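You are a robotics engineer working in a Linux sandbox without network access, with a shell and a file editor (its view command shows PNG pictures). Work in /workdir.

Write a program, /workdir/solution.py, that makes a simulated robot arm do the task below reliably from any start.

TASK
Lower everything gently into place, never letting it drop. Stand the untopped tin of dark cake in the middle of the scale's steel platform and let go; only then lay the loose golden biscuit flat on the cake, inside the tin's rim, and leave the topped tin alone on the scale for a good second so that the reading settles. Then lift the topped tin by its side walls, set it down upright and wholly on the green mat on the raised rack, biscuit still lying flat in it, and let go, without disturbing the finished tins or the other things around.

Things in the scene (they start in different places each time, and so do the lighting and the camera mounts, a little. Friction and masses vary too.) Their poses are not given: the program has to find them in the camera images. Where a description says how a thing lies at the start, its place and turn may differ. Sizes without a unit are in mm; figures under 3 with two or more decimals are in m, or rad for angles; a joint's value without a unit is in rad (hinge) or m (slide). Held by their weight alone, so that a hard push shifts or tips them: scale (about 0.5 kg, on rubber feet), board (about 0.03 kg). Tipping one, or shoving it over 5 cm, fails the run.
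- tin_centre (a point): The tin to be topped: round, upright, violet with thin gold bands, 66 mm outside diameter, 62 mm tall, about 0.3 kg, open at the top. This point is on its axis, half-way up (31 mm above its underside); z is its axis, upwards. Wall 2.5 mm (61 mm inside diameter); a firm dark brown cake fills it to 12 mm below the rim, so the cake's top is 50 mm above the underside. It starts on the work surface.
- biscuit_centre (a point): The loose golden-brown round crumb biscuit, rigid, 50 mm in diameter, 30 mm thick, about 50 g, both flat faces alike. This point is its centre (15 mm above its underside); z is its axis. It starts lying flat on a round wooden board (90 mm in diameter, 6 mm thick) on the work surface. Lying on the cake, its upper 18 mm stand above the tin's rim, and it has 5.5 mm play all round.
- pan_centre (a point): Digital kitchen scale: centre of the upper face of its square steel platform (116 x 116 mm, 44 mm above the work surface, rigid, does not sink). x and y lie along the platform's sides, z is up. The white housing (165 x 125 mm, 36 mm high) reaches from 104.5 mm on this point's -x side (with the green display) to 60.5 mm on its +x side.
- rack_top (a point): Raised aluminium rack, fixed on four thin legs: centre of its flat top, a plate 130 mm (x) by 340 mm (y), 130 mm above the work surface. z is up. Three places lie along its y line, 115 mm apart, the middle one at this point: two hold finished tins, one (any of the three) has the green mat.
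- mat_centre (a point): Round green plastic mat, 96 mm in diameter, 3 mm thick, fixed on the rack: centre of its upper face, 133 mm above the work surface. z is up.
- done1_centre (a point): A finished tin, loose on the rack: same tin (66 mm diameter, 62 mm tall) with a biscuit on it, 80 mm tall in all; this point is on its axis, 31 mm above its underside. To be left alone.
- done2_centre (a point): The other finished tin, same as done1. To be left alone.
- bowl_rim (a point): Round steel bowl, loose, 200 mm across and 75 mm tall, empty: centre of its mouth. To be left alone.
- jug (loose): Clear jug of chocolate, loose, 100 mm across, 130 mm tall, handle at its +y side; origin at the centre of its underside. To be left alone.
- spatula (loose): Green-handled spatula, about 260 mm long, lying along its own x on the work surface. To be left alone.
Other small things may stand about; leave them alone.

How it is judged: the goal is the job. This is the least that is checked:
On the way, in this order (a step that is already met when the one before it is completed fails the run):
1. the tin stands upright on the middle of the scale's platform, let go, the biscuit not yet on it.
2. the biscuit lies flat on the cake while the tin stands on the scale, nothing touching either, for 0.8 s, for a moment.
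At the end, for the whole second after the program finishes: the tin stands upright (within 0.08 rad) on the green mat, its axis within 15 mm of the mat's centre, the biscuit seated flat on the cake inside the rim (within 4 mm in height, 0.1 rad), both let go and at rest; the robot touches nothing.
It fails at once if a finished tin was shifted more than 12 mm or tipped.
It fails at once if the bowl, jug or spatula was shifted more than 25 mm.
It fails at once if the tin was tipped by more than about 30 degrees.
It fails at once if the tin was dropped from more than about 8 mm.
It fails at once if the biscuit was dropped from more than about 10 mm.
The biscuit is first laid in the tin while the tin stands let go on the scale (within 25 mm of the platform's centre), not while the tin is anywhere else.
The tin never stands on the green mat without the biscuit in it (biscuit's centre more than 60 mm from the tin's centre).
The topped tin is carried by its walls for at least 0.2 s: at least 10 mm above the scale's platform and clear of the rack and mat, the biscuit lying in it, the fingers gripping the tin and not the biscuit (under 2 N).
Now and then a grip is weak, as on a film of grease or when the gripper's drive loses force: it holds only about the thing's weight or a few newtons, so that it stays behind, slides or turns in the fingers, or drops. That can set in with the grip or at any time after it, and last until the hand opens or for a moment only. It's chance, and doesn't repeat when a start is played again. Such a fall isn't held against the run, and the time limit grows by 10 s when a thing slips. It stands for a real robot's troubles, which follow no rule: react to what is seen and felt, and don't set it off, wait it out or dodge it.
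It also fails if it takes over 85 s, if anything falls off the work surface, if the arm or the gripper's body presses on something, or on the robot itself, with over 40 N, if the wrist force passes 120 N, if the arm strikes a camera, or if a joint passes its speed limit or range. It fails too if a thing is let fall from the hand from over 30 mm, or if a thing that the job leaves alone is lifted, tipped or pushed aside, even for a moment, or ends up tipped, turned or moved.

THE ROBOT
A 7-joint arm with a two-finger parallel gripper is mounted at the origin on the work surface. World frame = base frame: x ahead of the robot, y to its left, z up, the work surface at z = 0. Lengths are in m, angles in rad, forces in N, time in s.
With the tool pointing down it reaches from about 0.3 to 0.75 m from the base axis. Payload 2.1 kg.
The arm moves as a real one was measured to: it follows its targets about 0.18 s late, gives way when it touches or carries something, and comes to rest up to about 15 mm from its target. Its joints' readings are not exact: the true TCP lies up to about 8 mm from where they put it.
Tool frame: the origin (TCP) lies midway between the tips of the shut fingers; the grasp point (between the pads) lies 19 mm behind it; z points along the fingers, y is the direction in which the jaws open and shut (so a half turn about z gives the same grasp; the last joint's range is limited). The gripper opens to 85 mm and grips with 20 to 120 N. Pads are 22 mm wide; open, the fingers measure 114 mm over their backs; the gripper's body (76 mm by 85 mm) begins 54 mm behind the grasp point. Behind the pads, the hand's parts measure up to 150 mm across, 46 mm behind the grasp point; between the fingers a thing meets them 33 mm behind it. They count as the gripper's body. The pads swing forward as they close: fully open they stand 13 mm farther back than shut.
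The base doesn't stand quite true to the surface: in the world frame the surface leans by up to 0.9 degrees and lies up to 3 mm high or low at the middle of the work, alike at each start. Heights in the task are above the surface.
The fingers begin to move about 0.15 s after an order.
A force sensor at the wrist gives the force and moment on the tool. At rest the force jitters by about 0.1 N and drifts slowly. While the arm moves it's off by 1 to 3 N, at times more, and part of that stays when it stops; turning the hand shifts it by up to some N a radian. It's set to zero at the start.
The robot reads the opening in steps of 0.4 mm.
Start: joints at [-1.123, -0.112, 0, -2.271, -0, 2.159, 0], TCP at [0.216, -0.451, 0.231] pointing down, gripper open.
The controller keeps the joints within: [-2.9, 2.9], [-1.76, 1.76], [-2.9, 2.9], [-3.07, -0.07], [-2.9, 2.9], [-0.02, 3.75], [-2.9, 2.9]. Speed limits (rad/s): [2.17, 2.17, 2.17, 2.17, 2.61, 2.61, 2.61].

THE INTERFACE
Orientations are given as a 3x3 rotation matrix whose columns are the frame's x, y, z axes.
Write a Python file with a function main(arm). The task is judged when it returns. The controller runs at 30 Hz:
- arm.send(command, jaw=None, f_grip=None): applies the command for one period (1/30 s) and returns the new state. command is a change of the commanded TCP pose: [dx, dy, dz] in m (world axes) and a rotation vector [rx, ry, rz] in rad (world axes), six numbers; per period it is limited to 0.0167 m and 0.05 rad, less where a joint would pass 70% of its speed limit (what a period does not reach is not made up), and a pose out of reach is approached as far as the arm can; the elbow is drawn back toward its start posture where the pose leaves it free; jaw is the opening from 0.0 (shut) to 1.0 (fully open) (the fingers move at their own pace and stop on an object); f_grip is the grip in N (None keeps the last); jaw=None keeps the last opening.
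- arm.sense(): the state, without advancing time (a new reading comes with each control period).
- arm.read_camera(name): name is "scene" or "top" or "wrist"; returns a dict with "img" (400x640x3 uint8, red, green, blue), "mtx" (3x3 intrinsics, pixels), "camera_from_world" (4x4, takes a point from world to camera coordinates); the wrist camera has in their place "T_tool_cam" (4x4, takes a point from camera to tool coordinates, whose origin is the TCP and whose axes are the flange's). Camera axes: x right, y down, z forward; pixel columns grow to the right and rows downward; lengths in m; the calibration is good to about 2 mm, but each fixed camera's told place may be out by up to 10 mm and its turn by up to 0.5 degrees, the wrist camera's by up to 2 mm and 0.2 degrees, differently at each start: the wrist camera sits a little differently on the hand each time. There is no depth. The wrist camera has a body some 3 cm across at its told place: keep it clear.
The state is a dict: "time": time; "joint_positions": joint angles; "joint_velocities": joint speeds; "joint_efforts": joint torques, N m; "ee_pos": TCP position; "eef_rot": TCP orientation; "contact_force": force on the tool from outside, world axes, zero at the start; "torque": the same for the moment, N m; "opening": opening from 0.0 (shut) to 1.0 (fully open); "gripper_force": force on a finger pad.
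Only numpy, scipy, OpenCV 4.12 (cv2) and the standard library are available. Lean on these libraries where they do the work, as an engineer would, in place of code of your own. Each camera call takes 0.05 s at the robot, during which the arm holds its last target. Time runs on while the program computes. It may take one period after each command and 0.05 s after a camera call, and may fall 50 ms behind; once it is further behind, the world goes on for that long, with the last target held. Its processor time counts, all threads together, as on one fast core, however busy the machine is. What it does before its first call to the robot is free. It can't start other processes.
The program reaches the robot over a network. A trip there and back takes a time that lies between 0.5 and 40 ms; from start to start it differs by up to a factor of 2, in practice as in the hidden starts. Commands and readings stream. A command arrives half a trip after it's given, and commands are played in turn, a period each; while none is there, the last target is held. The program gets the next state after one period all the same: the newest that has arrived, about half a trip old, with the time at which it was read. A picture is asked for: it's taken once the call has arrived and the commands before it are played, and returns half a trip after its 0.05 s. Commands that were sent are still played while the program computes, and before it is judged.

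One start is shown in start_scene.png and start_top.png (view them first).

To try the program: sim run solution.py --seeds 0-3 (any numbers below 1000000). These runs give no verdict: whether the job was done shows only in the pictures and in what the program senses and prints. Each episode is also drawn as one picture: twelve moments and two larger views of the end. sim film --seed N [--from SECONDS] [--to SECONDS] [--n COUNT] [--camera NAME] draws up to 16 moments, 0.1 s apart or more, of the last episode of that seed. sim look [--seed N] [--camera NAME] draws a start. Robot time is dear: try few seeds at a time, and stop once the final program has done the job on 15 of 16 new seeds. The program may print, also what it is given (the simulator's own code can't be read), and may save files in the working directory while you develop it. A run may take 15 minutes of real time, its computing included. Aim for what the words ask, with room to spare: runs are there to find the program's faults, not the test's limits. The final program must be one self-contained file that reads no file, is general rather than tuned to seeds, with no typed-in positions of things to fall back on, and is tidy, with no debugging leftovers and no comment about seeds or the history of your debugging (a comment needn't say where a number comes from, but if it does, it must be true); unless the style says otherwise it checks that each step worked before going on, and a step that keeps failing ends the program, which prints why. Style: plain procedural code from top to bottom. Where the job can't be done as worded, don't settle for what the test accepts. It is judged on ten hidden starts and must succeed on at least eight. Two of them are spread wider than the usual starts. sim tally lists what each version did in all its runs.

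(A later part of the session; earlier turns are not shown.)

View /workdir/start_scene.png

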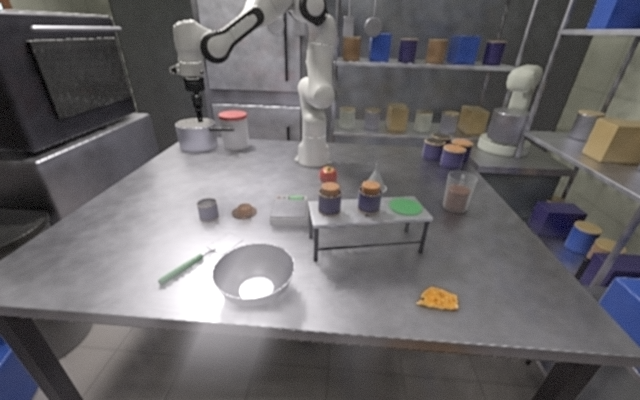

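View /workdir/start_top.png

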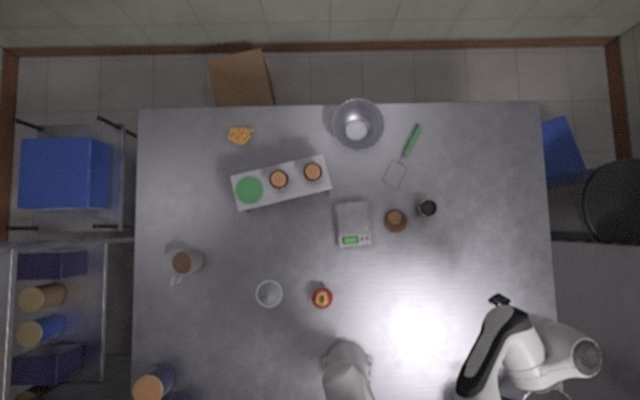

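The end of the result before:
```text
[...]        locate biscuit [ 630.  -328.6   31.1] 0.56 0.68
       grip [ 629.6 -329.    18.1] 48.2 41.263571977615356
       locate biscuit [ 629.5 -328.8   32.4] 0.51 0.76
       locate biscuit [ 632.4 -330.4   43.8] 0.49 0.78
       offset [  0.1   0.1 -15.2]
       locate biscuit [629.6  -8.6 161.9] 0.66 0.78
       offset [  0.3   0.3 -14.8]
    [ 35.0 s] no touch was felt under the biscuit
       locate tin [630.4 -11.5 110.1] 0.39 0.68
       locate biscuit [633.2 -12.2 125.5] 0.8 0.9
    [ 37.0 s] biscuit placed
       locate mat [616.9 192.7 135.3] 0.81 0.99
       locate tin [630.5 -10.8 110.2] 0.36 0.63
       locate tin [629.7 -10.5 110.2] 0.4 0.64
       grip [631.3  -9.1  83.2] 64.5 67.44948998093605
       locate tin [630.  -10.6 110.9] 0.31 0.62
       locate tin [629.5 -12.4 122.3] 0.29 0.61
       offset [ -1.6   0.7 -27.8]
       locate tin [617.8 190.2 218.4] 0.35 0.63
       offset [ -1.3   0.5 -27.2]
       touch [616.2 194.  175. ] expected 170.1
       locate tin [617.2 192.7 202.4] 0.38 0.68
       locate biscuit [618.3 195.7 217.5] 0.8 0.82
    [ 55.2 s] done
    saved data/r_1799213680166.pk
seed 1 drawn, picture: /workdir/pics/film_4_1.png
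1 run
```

View /workdir/pics/film_4_1.png

```bash
cd /workdir; cat > dev/shots.py <<'E'
import pickle,sys,cv2,numpy as np,glob
f=sys.argv[1] if len(sys.argv)>1 else sorted(glob.glob('data/r_*'))[-1]
d=pickle.load(open(f,'rb')); ims=[]
for n,c,s in d['shots']:
    if n=='wrist':
        im=c['img'][80:400,140:500,::-1].copy(); cv2.putText(im,'%.1f'%s['time'],(5,20),0,0.6,(0,0,255),2); ims.append(im)
while len(ims)%6: ims.append(ims[0]*0)
cv2.imwrite('w.png',np.vstack([np.hstack(ims[i:i+6]) for i in range(0,len(ims),6)]))
E
cat > dev/trace.py <<'E'
import pickle,sys,numpy as np
np.set_printoptions(precision=1,suppress=True,linewidth=200,floatmode='fixed')
d=pickle.load(open(sys.argv[1],'rb')); a,b,k=float(sys.argv[2]),float(sys.argv[3]),int(sys.argv[4])
p=d['shots'][0][2]['ee_pos'].copy()
for i,(c,j,s) in enumerate(d['log']):
    p=p+c[:3]
    if a<=s['time']<=b and i%k==0: print('%.2f'%s['time'],p*1000,s['ee_pos']*1000,s['contact_force'],'jaw',j,'%.1f %.1f'%(s['opening']*85,s['gripper_force']),s['eef_rot'][:2,2]*1000)
E
python3 dev/shots.py; f=$(ls data/r_*|tail -1); python3 dev/trace.py $f 6 21 4;echo; python3 dev/trace.py $f 30 36 3
```

View /workdir/w.png

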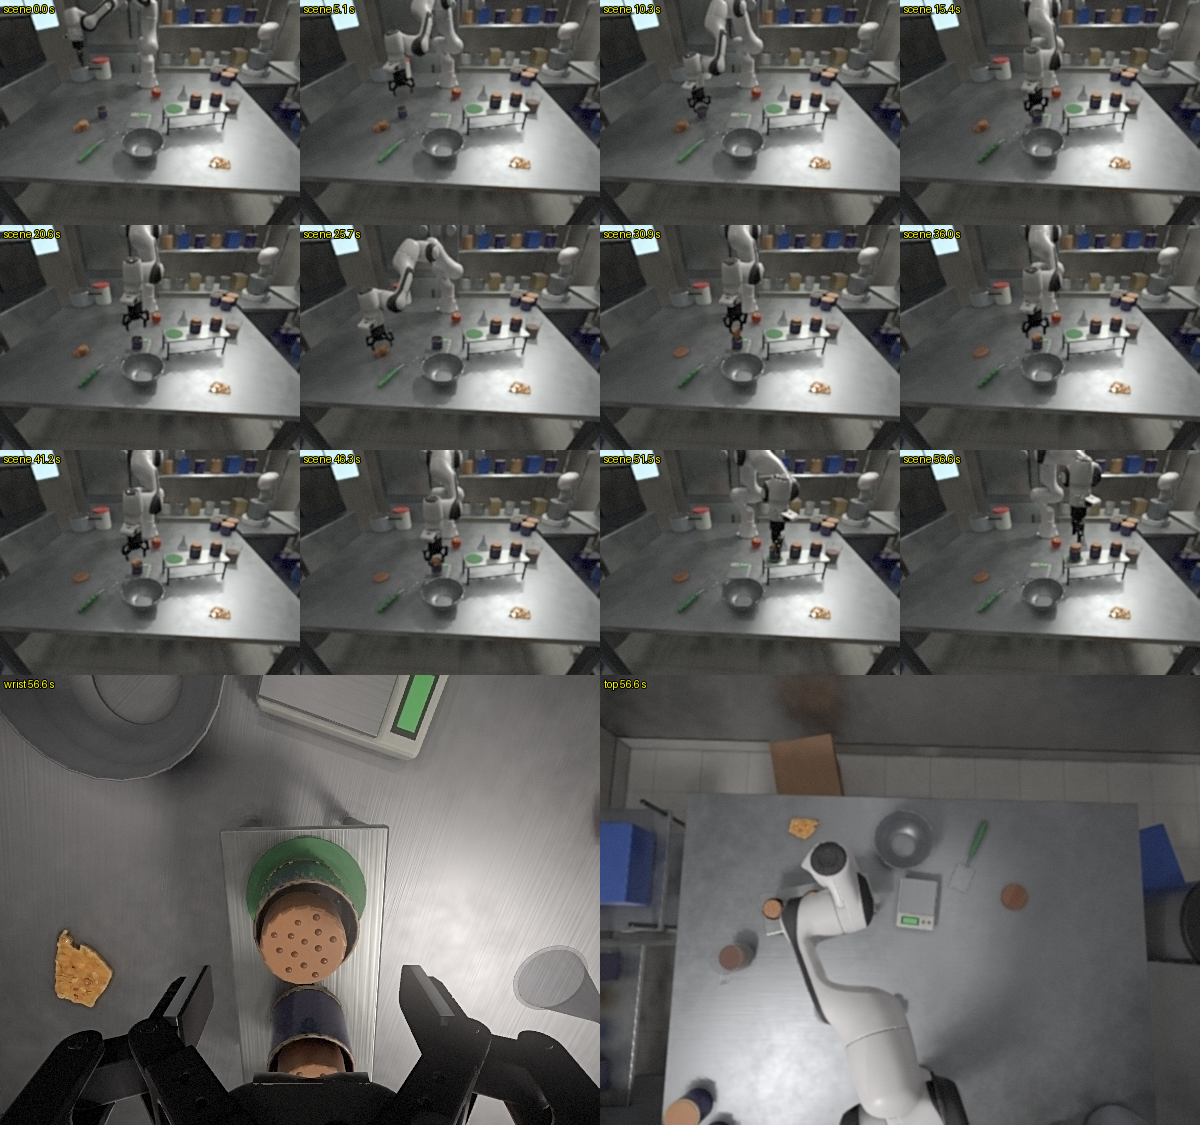

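```text
6.01 [ 510.5 -249.3   75.9] [ 503.9 -242.7   83.1] [ 0.5  6.1 -0.4] jaw 1.0 84.8 0.0 [ 2.7 -0.5]
6.14 [ 512.9 -250.8   75.5] [ 503.0 -244.4   74.7] [ 0.5  6.6 -0.7] jaw 1.0 84.8 0.0 [0.4 0.5]
6.28 [ 516.1 -252.7   76.1] [ 504.8 -245.4   75.0] [0.4 6.5 0.1] jaw 1.0 84.8 0.0 [ 3.0 -0.7]
6.41 [ 518.5 -254.1   76.1] [ 508.8 -247.4   78.0] [0.8 6.8 0.8] jaw 1.0 84.8 0.0 [10.1 -4.2]
6.54 [ 519.6 -254.9   75.2] [ 512.4 -249.2   79.4] [0.8 6.7 0.3] jaw 1.0 84.8 0.0 [15.0 -6.5]
6.67 [ 519.7 -255.2   74.2] [ 514.4 -250.2   78.6] [0.7 6.3 0.3] jaw 1.0 84.8 0.0 [14.8 -6.3]
6.81 [ 519.4 -255.3   73.6] [ 515.0 -250.7   76.9] [ 0.9  6.7 -0.2] jaw 1.0 84.8 0.0 [10.5 -4.2]
6.94 [ 519.0 -255.2   73.6] [ 515.0 -251.1   75.6] [1.0 6.8 0.1] jaw 1.0 84.8 0.0 [ 6.1 -2.1]
7.12 [ 518.1 -254.9   71.2] [ 515.0 -251.3   75.1] [1.1 6.4 0.5] jaw 1.0 84.8 0.0 [ 2.5 -0.5]
7.26 [ 517.3 -254.6   68.2] [ 514.6 -251.1   74.2] [0.8 6.1 0.2] jaw 1.0 84.8 0.0 [1.0 0.2]
7.39 [ 517.0 -254.4   61.4] [ 513.6 -250.6   71.8] [0.6 5.7 0.4] jaw 1.0 84.8 0.0 [-2.8  2.1]
7.53 [ 516.9 -254.4   50.9] [ 511.8 -249.7   67.2] [0.3 6.1 0.3] jaw 1.0 84.8 0.0 [-9.6  5.6]
7.66 [ 517.1 -254.6   39.8] [ 511.1 -249.3   59.2] [0.3 5.6 0.9] jaw 1.0 84.8 0.0 [-12.6   7.4]
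7.79 [ 517.4 -254.7   31.5] [ 511.3 -249.3   48.2] [0.3 5.7 1.1] jaw 1.0 84.8 0.0 [-12.2   7.8]
7.92 [ 517.6 -254.9   29.1] [ 511.3 -249.2   37.4] [0.5 5.7 0.2] jaw 1.0 84.8 0.0 [-11.6   8.0]
8.06 [ 518.0 -255.2   29.0] [ 511.3 -249.3   31.1] [ 0.3  7.2 -0.2] jaw 1.0 84.8 0.0 [-10.5   7.6]
8.19 [ 518.4 -255.5   29.7] [ 512.1 -249.8   30.1] [0.9 6.8 0.2] jaw 1.0 84.8 0.0 [-7.4  6.1]
8.32 [ 518.5 -255.6   30.5] [ 513.1 -250.3   30.5] [0.6 6.5 0.3] jaw 1.0 84.8 0.0 [-3.7  4.3]
8.46 [ 518.3 -255.6   31.1] [ 513.8 -250.6   30.7] [0.6 6.4 0.1] jaw 1.0 84.8 0.0 [-1.4  3.2]
8.59 [ 517.9 -255.4   31.7] [ 514.1 -250.8   30.8] [0.7 6.4 0.2] jaw 1.0 84.8 0.0 [-0.1  2.6]
8.72 [ 517.5 -255.3   32.3] [ 514.3 -251.0   30.9] [0.7 6.5 0.2] jaw 1.0 84.8 0.0 [0.5 2.2]
8.86 [ 517.0 -255.1   32.8] [ 514.3 -251.0   30.9] [0.5 6.4 0.2] jaw 1.0 84.8 0.0 [0.6 2.1]
8.99 [ 516.5 -254.8   33.4] [ 514.3 -251.0   30.9] [0.6 6.6 0.2] jaw 1.0 84.8 0.0 [0.7 2.1]
9.12 [ 516.0 -254.6   33.9] [ 514.3 -251.0   30.9] [0.4 6.6 0.2] jaw 1.0 84.8 0.0 [0.6 2.1]
9.26 [ 515.5 -254.4   34.5] [ 514.3 -251.0   30.9] [0.6 6.5 0.4] jaw 1.0 84.8 0.0 [0.7 2.1]
9.39 [ 515.1 -254.2   35.0] [ 514.3 -251.0   30.9] [0.5 6.5 0.3] jaw 1.0 84.8 0.0 [0.6 2.1]
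9.53 [ 514.6 -253.9   35.6] [ 514.3 -251.1   31.0] [0.5 6.4 0.2] jaw 1.0 84.8 0.0 [0.8 2.1]
9.66 [ 514.1 -253.7   36.0] [ 514.5 -251.1   31.4] [0.5 6.3 0.5] jaw 1.0 84.8 0.0 [1.3 1.8]
9.79 [ 513.5 -253.4   36.4] [ 514.8 -251.3   31.9] [0.6 6.3 0.6] jaw 1.0 84.8 0.0 [2.2 1.3]
9.97 [ 513.0 -253.2   36.5] [ 515.1 -251.4   32.5] [ 0.5  6.4 -0.0] jaw 0.0 84.8 0.0 [3.1 0.9]
10.11 [ 513.0 -253.2   36.5] [ 515.1 -251.5   32.7] [0.5 6.3 0.2] jaw 0.0 83.6 0.0 [3.4 0.7]
10.24 [ 513.0 -253.2   36.5] [ 515.2 -251.4   32.9] [-6.1  9.0 31.7] jaw 0.0 66.1 29.2 [3.6 0.6]
10.38 [ 513.0 -253.2   36.5] [ 515.8 -251.8   34.8] [ 1.2  6.4 -3.5] jaw 0.0 64.5 66.9 [ 6.0 -0.8]
10.56 [ 512.7 -253.1   36.8] [ 514.7 -251.3   33.8] [ 0.8  6.7 -0.9] jaw 0.0 64.5 67.2 [3.8 0.3]
10.69 [ 512.1 -252.8   39.6] [ 514.7 -251.3   33.8] [ 0.8  6.7 -0.8] jaw 0.0 64.5 67.2 [3.8 0.3]
10.82 [ 511.5 -252.5   43.8] [ 514.7 -251.3   33.8] [ 0.8  6.7 -1.7] jaw 0.0 64.5 67.2 [3.9 0.3]
10.96 [ 511.0 -252.2   48.0] [ 514.8 -251.3   33.9] [ 1.1  6.8 -3.4] jaw 0.0 64.5 67.0 [4.0 0.2]
11.09 [ 510.4 -251.9   50.6] [ 514.9 -251.4   34.9] [ 0.8  6.3 -3.7] jaw 0.0 64.5 67.0 [4.3 0.0]
11.22 [ 509.8 -251.6   53.2] [ 514.8 -251.4   37.6] [ 0.7  6.4 -3.7] jaw 0.0 64.5 67.0 [3.9 0.1]
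11.36 [ 509.1 -251.2   55.0] [ 514.7 -251.4   40.8] [ 1.2  6.6 -3.6] jaw 0.0 64.5 67.0 [3.2 0.3]
11.49 [ 508.5 -250.9   55.9] [ 514.6 -251.4   43.4] [ 1.1  6.2 -3.8] jaw 0.0 64.5 67.0 [2.4 0.5]
11.62 [ 508.0 -250.6   56.1] [ 514.4 -251.3   44.9] [ 0.9  6.2 -3.8] jaw 0.0 64.5 67.0 [1.7 0.8]
11.82 [ 507.5 -250.3   59.8] [ 514.0 -251.0   45.3] [ 0.9  6.3 -4.0] jaw 0.0 64.5 67.0 [0.8 1.2]
11.95 [ 507.2 -250.2   73.6] [ 513.7 -250.7   46.6] [ 1.1  6.0 -4.3] jaw 0.0 64.5 67.0 [-0.5  1.8]
12.08 [ 507.1 -250.2   91.5] [ 513.3 -250.5   54.6] [ 1.4  6.5 -5.9] jaw 0.0 64.5 67.0 [-2.1  2.2]
12.22 [ 507.1 -250.1  106.6] [ 513.0 -250.5   70.9] [ 1.5  6.6 -3.2] jaw 0.0 64.5 67.0 [-2.0  1.4]
12.35 [ 509.1 -246.0  112.0] [ 512.7 -250.4   89.8] [ 1.5  6.0 -3.6] jaw 0.0 64.5 67.0 [-0.1 -0.4]
12.48 [ 514.2 -235.3  112.0] [ 513.3 -248.3  102.8] [-0.1  6.2 -2.2] jaw 0.0 64.5 67.1 [ 2.2 -2.1]
12.62 [ 522.1 -219.0  111.4] [ 516.3 -241.3  105.9] [ 1.1  5.8 -3.0] jaw 0.0 64.5 67.0 [ 2.2 -2.2]
12.75 [ 532.1 -198.3  111.0] [ 521.8 -227.3  105.5] [-0.6  4.6 -2.8] jaw 0.0 64.5 67.0 [ 1.0 -0.6]
12.88 [ 543.5 -174.7  110.7] [ 530.4 -206.4  105.5] [ 1.2  5.6 -3.5] jaw 0.0 64.5 67.0 [1.9 2.1]
13.02 [ 555.9 -149.1  110.5] [ 539.7 -180.6  105.6] [ 0.0  5.4 -3.3] jaw 0.0 64.5 67.1 [3.1 5.5]
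13.15 [ 568.8 -122.8  110.4] [ 548.3 -152.6  105.4] [ 0.3  7.6 -2.7] jaw 0.0 64.5 67.0 [3.6 9.3]
13.28 [581.5 -96.8 110.2] [ 558.1 -124.6  105.4] [ 1.4  7.6 -3.8] jaw 0.0 64.5 67.0 [ 5.6 12.7]
13.42 [593.7 -72.3 110.1] [569.5 -97.9 105.6] [ 0.2  5.9 -4.2] jaw 0.0 64.5 67.0 [ 6.8 15.2]
13.55 [604.6 -50.4 109.9] [581.0 -73.2 105.7] [ 0.5  7.1 -2.8] jaw 0.0 64.5 67.0 [ 6.6 15.7]
13.68 [613.9 -32.3 109.7] [591.9 -50.9 105.5] [ 1.5  6.0 -4.1] jaw 0.0 64.5 67.0 [ 5.8 15.7]
13.82 [621.0 -19.1 109.5] [601.5 -32.1 105.0] [ 1.9  5.8 -4.6] jaw 0.0 64.5 67.0 [ 4.8 15.4]
13.95 [625.5 -12.0 109.1] [609.3 -17.7 104.4] [ 0.4  7.5 -3.8] jaw 0.0 64.5 67.0 [ 3.7 15.0]
14.08 [627.8 -11.5 108.5] [615.0  -8.5 103.7] [ 1.5  7.1 -3.5] jaw 0.0 64.5 67.0 [ 2.6 15.0]
14.22 [630.6 -12.6 107.6] [618.7  -5.4 102.9] [ 0.9  6.8 -3.5] jaw 0.0 64.5 67.0 [ 1.6 14.9]
14.35 [633.1 -14.1 106.8] [621.4  -7.0 102.1] [ 0.6  6.4 -3.3] jaw 0.0 64.5 67.0 [ 0.5 12.5]
14.48 [634.8 -14.8 106.2] [624.0  -9.8 101.3] [ 0.3  6.8 -4.2] jaw 0.0 64.5 67.0 [-0.1  8.7]
14.62 [635.7 -14.8 105.9] [626.1 -11.2 100.5] [ 0.9  6.7 -3.8] jaw 0.0 64.5 67.0 [-0.5  5.3]
14.75 [636.0 -14.5 105.8] [627.6 -11.2  99.8] [ 1.1  6.3 -3.9] jaw 0.0 64.5 67.0 [-0.7  3.0]
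14.93 [635.9 -14.3 105.7] [628.5 -10.4  99.5] [ 0.5  6.8 -3.7] jaw 0.0 64.5 67.0 [-0.7  0.6]
15.07 [636.0 -13.8 101.3] [628.6 -10.2  99.5] [ 0.7  6.6 -3.3] jaw 0.0 64.5 67.0 [-0.8 -0.7]
15.20 [636.2 -13.2  95.1] [627.9 -10.2  97.6] [ 0.8  6.1 -3.9] jaw 0.0 64.5 67.0 [-3.7 -1.9]
15.33 [636.6 -12.9  92.3] [626.1 -10.0  92.9] [ 0.8  6.1 -4.0] jaw 0.0 64.5 67.0 [-11.3  -2.8]
15.47 [637.4 -12.7  91.6] [625.2  -9.8  88.0] [ 0.7  6.1 -4.1] jaw 0.0 64.5 67.0 [-15.9  -3.5]
15.60 [638.5 -12.4  91.5] [625.9  -9.8  85.7] [ 0.5  6.2 -4.2] jaw 0.0 64.5 67.0 [-14.0  -4.3]
15.73 [639.2 -12.2  91.8] [627.3 -10.0  85.7] [ 0.6  6.9 -4.0] jaw 0.0 64.5 67.0 [-9.4 -5.1]
15.87 [639.5 -11.8  92.0] [628.5 -10.1  86.1] [ 0.4  6.3 -3.8] jaw 0.0 64.5 67.0 [-5.0 -5.8]
16.00 [639.4 -11.5  92.1] [629.3 -10.2  86.3] [ 0.5  6.2 -3.7] jaw 0.0 64.5 67.0 [-2.2 -6.4]
16.13 [639.2 -11.1  92.2] [629.7 -10.2  86.4] [ 0.3  6.4 -3.8] jaw 0.0 64.5 67.0 [-0.7 -6.9]
16.27 [638.8 -10.7  92.2] [629.9 -10.3  86.5] [ 0.3  6.6 -3.7] jaw 0.0 64.5 67.0 [-0.0 -7.3]
16.40 [638.4 -10.3  92.2] [630.0 -10.3  86.5] [ 0.6  6.3 -3.7] jaw 0.0 64.5 67.0 [ 0.2 -7.7]
16.53 [638.0  -9.9  92.2] [630.0 -10.4  86.5] [ 0.5  6.5 -3.8] jaw 0.0 64.5 67.0 [ 0.2 -7.9]
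16.67 [637.5  -9.4  92.2] [630.0 -10.4  86.5] [ 0.4  6.4 -3.7] jaw 0.0 64.5 67.0 [ 0.2 -8.0]
16.80 [637.1  -9.0  92.2] [630.0 -10.4  86.5] [ 0.4  6.4 -3.7] jaw 0.0 64.5 67.0 [ 0.2 -8.1]
16.93 [636.7  -8.5  92.3] [630.0 -10.4  86.5] [ 0.5  6.4 -3.7] jaw 0.0 64.5 67.0 [ 0.2 -8.2]
17.07 [636.3  -8.1  92.3] [630.0 -10.2  86.5] [ 0.2  6.3 -3.7] jaw 0.0 64.5 67.0 [ 0.2 -7.2]
17.20 [635.9  -7.7  92.3] [630.0  -9.8  86.5] [ 0.6  6.7 -3.7] jaw 0.0 64.5 67.0 [ 0.2 -5.3]
17.33 [635.4  -7.5  92.3] [630.0  -9.4  86.5] [ 0.4  6.4 -4.0] jaw 0.0 64.5 67.0 [ 0.2 -3.5]
17.52 [635.0  -7.5  92.3] [630.0  -9.0  86.5] [ 0.9  6.5 -3.7] jaw 0.0 64.5 67.0 [ 0.2 -2.0]
17.65 [634.6  -7.5  91.1] [630.0  -9.0  86.5] [ 0.7  6.4 -3.7] jaw 0.0 64.5 67.0 [ 0.1 -1.5]
17.78 [634.2  -7.5  88.7] [630.0  -8.9  86.4] [ 0.8  6.7 -3.6] jaw 0.0 64.5 67.0 [ 0.1 -1.2]
17.92 [633.8  -7.5  86.3] [630.1  -8.9  85.9] [ 1.1  6.7 -3.5] jaw 0.0 64.5 67.0 [ 0.3 -1.0]
18.05 [633.4  -7.6  83.9] [630.2  -8.8  84.0] [ 0.9  6.7 -3.5] jaw 0.0 64.5 67.0 [ 0.3 -0.9]
18.18 [633.1  -7.6  81.5] [630.7  -8.8  82.8] [ 0.5  6.3 -1.2] jaw 0.0 64.5 67.3 [ 1.7 -0.7]
18.32 [633.1  -7.6  79.1] [631.0  -8.8  82.7] [ 0.2  6.1 -0.3] jaw 0.0 64.5 67.3 [ 2.9 -0.6]
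18.45 [633.1  -7.6  78.3] [631.3  -8.8  82.7] [-0.4  6.2  1.2] jaw 0.0 64.5 67.5 [ 3.9 -0.4]
18.58 [633.1  -7.6  78.3] [631.4  -8.7  82.7] [-0.2  6.1  1.0] jaw 0.0 64.5 67.4 [ 4.4 -0.2]
18.72 [633.1  -7.6  78.3] [631.4  -8.7  82.7] [-0.2  6.1  1.2] jaw 1.0 64.5 67.4 [ 4.4 -0.3]
18.85 [633.1  -7.6  78.3] [631.7  -8.7  82.0] [1.1 6.5 0.4] jaw 1.0 74.8 0.0 [ 5.2 -0.4]
18.98 [633.1  -7.6  78.3] [632.3  -8.8  81.7] [0.7 6.1 0.2] jaw 1.0 84.8 0.0 [ 7.4 -0.8]
19.12 [633.1  -7.6  78.3] [632.5  -8.8  81.8] [0.7 6.0 0.1] jaw 1.0 84.8 0.0 [ 7.9 -1.1]
19.25 [631.9  -7.6  82.3] [632.5  -8.9  81.7] [0.9 5.8 0.5] jaw 1.0 84.8 0.0 [ 8.0 -1.2]
19.38 [631.1  -7.7  97.1] [632.6  -8.8  81.9] [ 0.9  5.9 -0.2] jaw 1.0 84.8 0.0 [ 8.2 -1.3]
19.52 [630.7  -7.7 117.5] [633.8  -9.0  86.8] [ 0.8  6.7 -1.0] jaw 1.0 84.8 0.0 [13.7 -1.7]
19.65 [630.4  -7.7 136.7] [633.7  -9.4 102.0] [-0.2  6.0 -0.3] jaw 1.0 84.8 0.0 [16.3 -2.8]
19.78 [630.1  -7.7 148.3] [633.1  -9.6 123.9] [2.0 4.6 1.1] jaw 1.0 84.8 0.0 [18.2 -3.8]
19.92 [629.7  -7.6 149.9] [632.0  -9.4 142.4] [0.8 6.1 1.6] jaw 1.0 84.8 0.0 [20.1 -4.1]
20.05 [629.0  -7.5 150.0] [630.6  -9.1 149.6] [0.3 6.5 0.7] jaw 1.0 84.8 0.0 [19.0 -3.9]
20.18 [628.6  -7.5 149.3] [628.9  -9.0 149.4] [0.7 6.4 0.3] jaw 1.0 84.8 0.0 [13.3 -3.8]
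20.32 [628.7  -7.5 148.7] [627.4  -9.1 148.9] [ 0.7  6.4 -0.3] jaw 1.0 84.8 0.0 [ 7.9 -3.2]
20.50 [629.3  -7.5 148.3] [626.1  -9.0 148.5] [ 1.0  6.4 -0.1] jaw 1.0 84.8 0.0 [ 3.1 -2.1]
20.63 [629.8 -17.8 147.8] [625.7  -9.2 148.4] [0.9 6.4 0.2] jaw 1.0 84.8 0.0 [ 1.7 -1.6]
20.77 [629.3 -47.5 147.0] [625.4 -14.7 148.3] [ 0.7  7.8 -0.1] jaw 1.0 84.8 0.0 [ 0.9 -3.3]
20.90 [628.0 -90.8 145.8] [624.9 -35.6 148.2] [-0.2  6.4 -0.6] jaw 1.0 84.8 0.0 [-0.0 -6.7]

30.09 [623.1 -23.9 150.0] [629.7 -38.9 147.4] [ 1.0  7.4 -1.0] jaw 0.0 48.2 41.5 [-18.2  13.3]
30.19 [623.1 -16.6 150.0] [629.2 -26.7 147.3] [-0.0  7.2 -1.0] jaw 0.0 48.2 41.5 [-18.0  12.2]
30.29 [623.2 -12.8 149.9] [628.8 -17.4 147.3] [0.8 6.9 0.4] jaw 0.0 48.2 41.5 [-17.5  11.0]
30.39 [623.4 -12.6 149.9] [628.7 -11.3 147.2] [ 1.0  7.7 -0.5] jaw 0.0 48.2 41.5 [-16.6  10.0]
30.49 [623.7 -13.1 149.8] [628.7  -8.5 147.2] [ 1.3  7.2 -0.9] jaw 0.0 48.2 41.5 [-15.0   9.1]
30.65 [624.1 -13.7 149.5] [629.1  -8.6 147.0] [ 0.9  6.7 -0.1] jaw 0.0 48.2 41.5 [-10.9   7.7]
30.75 [624.2 -14.2 146.4] [629.3  -9.3 146.8] [ 0.5  6.7 -0.4] jaw 0.0 48.2 41.5 [-8.9  6.9]
30.85 [624.3 -14.5 141.3] [629.4 -10.1 145.9] [ 0.7  6.2 -0.0] jaw 0.0 48.2 41.5 [-6.3  5.8]
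30.95 [624.4 -14.6 136.4] [628.9 -10.9 143.6] [ 1.2  6.0 -0.5] jaw 0.0 48.2 41.5 [-3.7  4.3]
31.05 [624.6 -14.6 133.5] [627.8 -11.4 140.3] [ 0.6  6.7 -0.6] jaw 0.0 48.2 41.5 [-1.9  2.8]
31.15 [625.1 -14.6 132.7] [626.4 -11.4 137.2] [ 0.5  6.7 -0.9] jaw 0.0 48.2 41.5 [-1.0  1.5]
31.25 [625.9 -14.5 131.7] [625.6 -11.3 135.3] [ 0.8  6.6 -0.4] jaw 0.0 48.2 41.5 [-0.5  0.6]
31.35 [626.9 -14.4 130.7] [625.6 -11.2 134.7] [ 0.7  6.2 -0.2] jaw 0.0 48.2 41.5 [ 0.3 -0.3]
31.45 [628.0 -14.4 129.9] [625.9 -11.1 134.2] [ 0.5  6.1 -0.0] jaw 0.0 48.2 41.5 [ 1.1 -1.1]
31.55 [628.9 -14.3 129.2] [626.1 -11.2 133.5] [ 0.7  6.2 -0.2] jaw 0.0 48.2 41.5 [ 1.4 -1.8]
31.65 [629.8 -14.3 128.7] [626.2 -11.3 132.5] [ 0.6  6.4 -0.3] jaw 0.0 48.2 41.5 [ 1.3 -2.5]
31.75 [630.7 -14.2 128.4] [626.2 -11.4 131.5] [ 0.6  6.3 -0.4] jaw 0.0 48.2 41.5 [ 0.9 -3.1]
31.85 [631.6 -14.1 128.4] [626.2 -11.5 130.7] [ 0.4  6.6 -0.2] jaw 0.0 48.2 41.5 [ 0.5 -3.6]
31.95 [632.5 -14.0 128.5] [626.2 -11.6 130.2] [ 0.5  6.7 -0.5] jaw 0.0 48.2 41.5 [ 0.3 -4.2]
32.05 [633.3 -13.8 128.7] [626.2 -11.7 129.9] [ 0.7  6.6 -0.4] jaw 0.0 48.2 41.5 [ 0.2 -4.7]
32.15 [634.2 -13.6 129.0] [626.3 -11.8 129.9] [ 0.6  6.6 -0.4] jaw 0.0 48.2 41.5 [ 0.2 -5.1]
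32.25 [635.1 -13.4 129.3] [626.3 -11.8 129.9] [ 0.5  6.5 -0.3] jaw 0.0 48.2 41.5 [ 0.2 -5.5]
32.35 [636.0 -13.2 129.5] [626.3 -11.9 129.9] [ 0.5  6.6 -0.2] jaw 0.0 48.2 41.5 [ 0.3 -5.9]
32.45 [636.8 -13.0 129.8] [626.7 -12.0 130.2] [ 0.4  6.8 -0.4] jaw 0.0 48.2 41.5 [ 1.0 -6.3]
32.55 [637.5 -12.8 130.0] [627.5 -12.0 130.6] [ 0.3  6.5 -0.3] jaw 0.0 48.2 41.5 [ 2.2 -6.6]
32.65 [638.0 -12.5 130.0] [628.4 -12.1 130.9] [ 0.7  6.3 -0.5] jaw 0.0 48.2 41.5 [ 3.5 -6.8]
32.75 [638.3 -12.2 130.1] [629.3 -12.1 131.0] [0.3 6.2 0.0] jaw 0.0 48.2 41.5 [ 4.5 -7.0]
32.85 [638.4 -12.0 130.1] [630.1 -12.2 130.9] [ 0.7  6.4 -0.2] jaw 0.0 48.2 41.5 [ 5.1 -7.1]
32.95 [638.3 -11.7 130.1] [630.7 -12.2 130.8] [0.5 6.6 0.0] jaw 0.0 48.2 41.5 [ 5.5 -7.2]
33.05 [638.1 -11.4 130.2] [631.1 -12.2 130.6] [ 0.6  6.4 -0.1] jaw 0.0 48.2 41.5 [ 5.6 -7.3]
33.20 [637.7 -11.1 130.3] [631.4 -12.3 130.5] [ 0.5  6.3 -0.2] jaw 0.0 48.2 41.5 [ 5.8 -7.4]
33.30 [637.3 -10.8 130.5] [631.5 -12.3 130.5] [ 0.6  6.5 -0.2] jaw 0.0 48.2 41.5 [ 5.9 -7.5]
33.40 [637.0 -10.5 129.3] [631.5 -12.3 130.5] [ 0.4  6.3 -0.2] jaw 0.0 48.2 41.5 [ 5.9 -7.5]
33.50 [636.6 -10.2 127.5] [631.5 -12.3 130.3] [ 0.5  6.4 -0.0] jaw 0.0 48.2 41.5 [ 5.6 -7.5]
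33.60 [636.2  -9.9 125.7] [631.2 -12.2 129.4] [ 0.3  6.5 -0.4] jaw 0.0 48.2 41.5 [ 4.2 -7.4]
33.70 [636.0  -9.6 123.9] [630.7 -12.0 127.9] [ 0.9  7.0 -0.0] jaw 0.0 48.2 41.5 [ 1.8 -6.4]
33.80 [635.8  -9.4 122.1] [630.1 -11.8 126.0] [ 0.9  6.5 -0.4] jaw 0.0 48.2 41.5 [-1.2 -5.1]
33.90 [635.8  -9.2 120.3] [629.4 -11.5 124.1] [ 0.7  6.3 -0.4] jaw 0.0 48.2 41.5 [-4.2 -3.8]
34.00 [636.0  -9.1 118.5] [628.9 -11.3 122.3] [ 1.0  5.7 -0.3] jaw 0.0 48.2 41.5 [-7.0 -2.8]
34.10 [636.2  -9.1 116.7] [628.3 -11.1 120.7] [ 0.7  6.5 -0.6] jaw 0.0 48.2 41.5 [-9.5 -1.9]
34.20 [636.6  -9.1 114.9] [628.3 -10.9 119.3] [ 0.5  6.3 -0.4] jaw 0.0 48.2 41.5 [-10.2  -1.3]
34.30 [636.9  -9.1 113.1] [628.9 -10.8 117.8] [ 0.5  6.1 -0.2] jaw 0.0 48.2 41.5 [-8.9 -0.9]
34.40 [637.1  -9.1 111.3] [629.6 -10.8 116.1] [ 0.6  6.3 -0.8] jaw 0.0 48.2 41.5 [-7.0 -0.6]
34.50 [637.1  -9.2 109.5] [630.4 -10.8 114.4] [ 1.2  6.4 -0.3] jaw 0.0 48.2 41.5 [-5.1 -0.4]
34.60 [636.9  -9.2 107.7] [631.0 -10.8 112.6] [ 0.8  6.4 -0.2] jaw 0.0 48.2 41.5 [-3.6 -0.4]
34.70 [636.6  -9.3 105.9] [631.6 -10.8 110.9] [ 0.7  6.2 -0.2] jaw 0.0 48.2 41.5 [-2.4 -0.3]
34.80 [636.2  -9.3 104.1] [632.0 -10.8 109.2] [0.2 5.8 1.5] jaw 0.0 48.2 41.6 [-1.5 -0.3]
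34.90 [635.9  -9.4 102.3] [632.7 -10.8 109.1] [0.7 6.2 1.5] jaw 0.0 48.2 41.7 [ 0.7 -0.2]
35.00 [635.6  -9.4 100.5] [633.0 -10.8 109.1] [0.4 6.0 2.6] jaw 0.0 48.2 41.7 [ 1.8 -0.2]
35.10 [635.6  -9.4 100.5] [633.2 -10.8 109.0] [0.2 6.4 3.2] jaw 1.0 48.2 41.7 [ 2.7 -0.1]
35.20 [635.6  -9.4 100.5] [633.3 -10.8 108.6] [0.6 6.2 0.6] jaw 1.0 54.1 0.0 [ 2.9 -0.1]
35.30 [635.6  -9.4 100.5] [633.2 -10.7 106.5] [0.9 6.4 0.1] jaw 1.0 68.5 0.0 [ 1.8 -0.2]
35.40 [635.6  -9.4 100.5] [633.1 -10.7 104.4] [ 0.7  6.6 -0.2] jaw 1.0 81.6 0.0 [ 0.7 -0.3]
35.50 [635.6  -9.4 100.5] [633.1 -10.8 103.3] [0.8 6.0 0.2] jaw 1.0 84.8 0.0 [ 0.3 -0.4]
35.60 [635.6  -9.4 100.5] [633.1 -10.8 103.2] [0.7 6.3 0.4] jaw 1.0 84.8 0.0 [ 0.3 -0.4]
35.70 [634.9  -9.4 104.0] [633.2 -10.8 103.2] [0.7 6.3 0.3] jaw 1.0 84.8 0.0 [ 0.4 -0.4]
35.80 [634.2  -9.5 113.9] [633.2 -10.8 103.2] [0.6 6.5 0.2] jaw 1.0 84.8 0.0 [ 0.4 -0.5]
35.90 [633.8  -9.5 128.0] [633.6 -10.8 104.5] [ 0.4  6.6 -0.3] jaw 1.0 84.8 0.0 [ 2.5 -0.6]
36.00 [633.5  -9.5 144.0] [635.0 -11.0 110.8] [ 0.1  6.1 -0.7] jaw 1.0 84.8 0.0 [ 9.1 -1.1]
```

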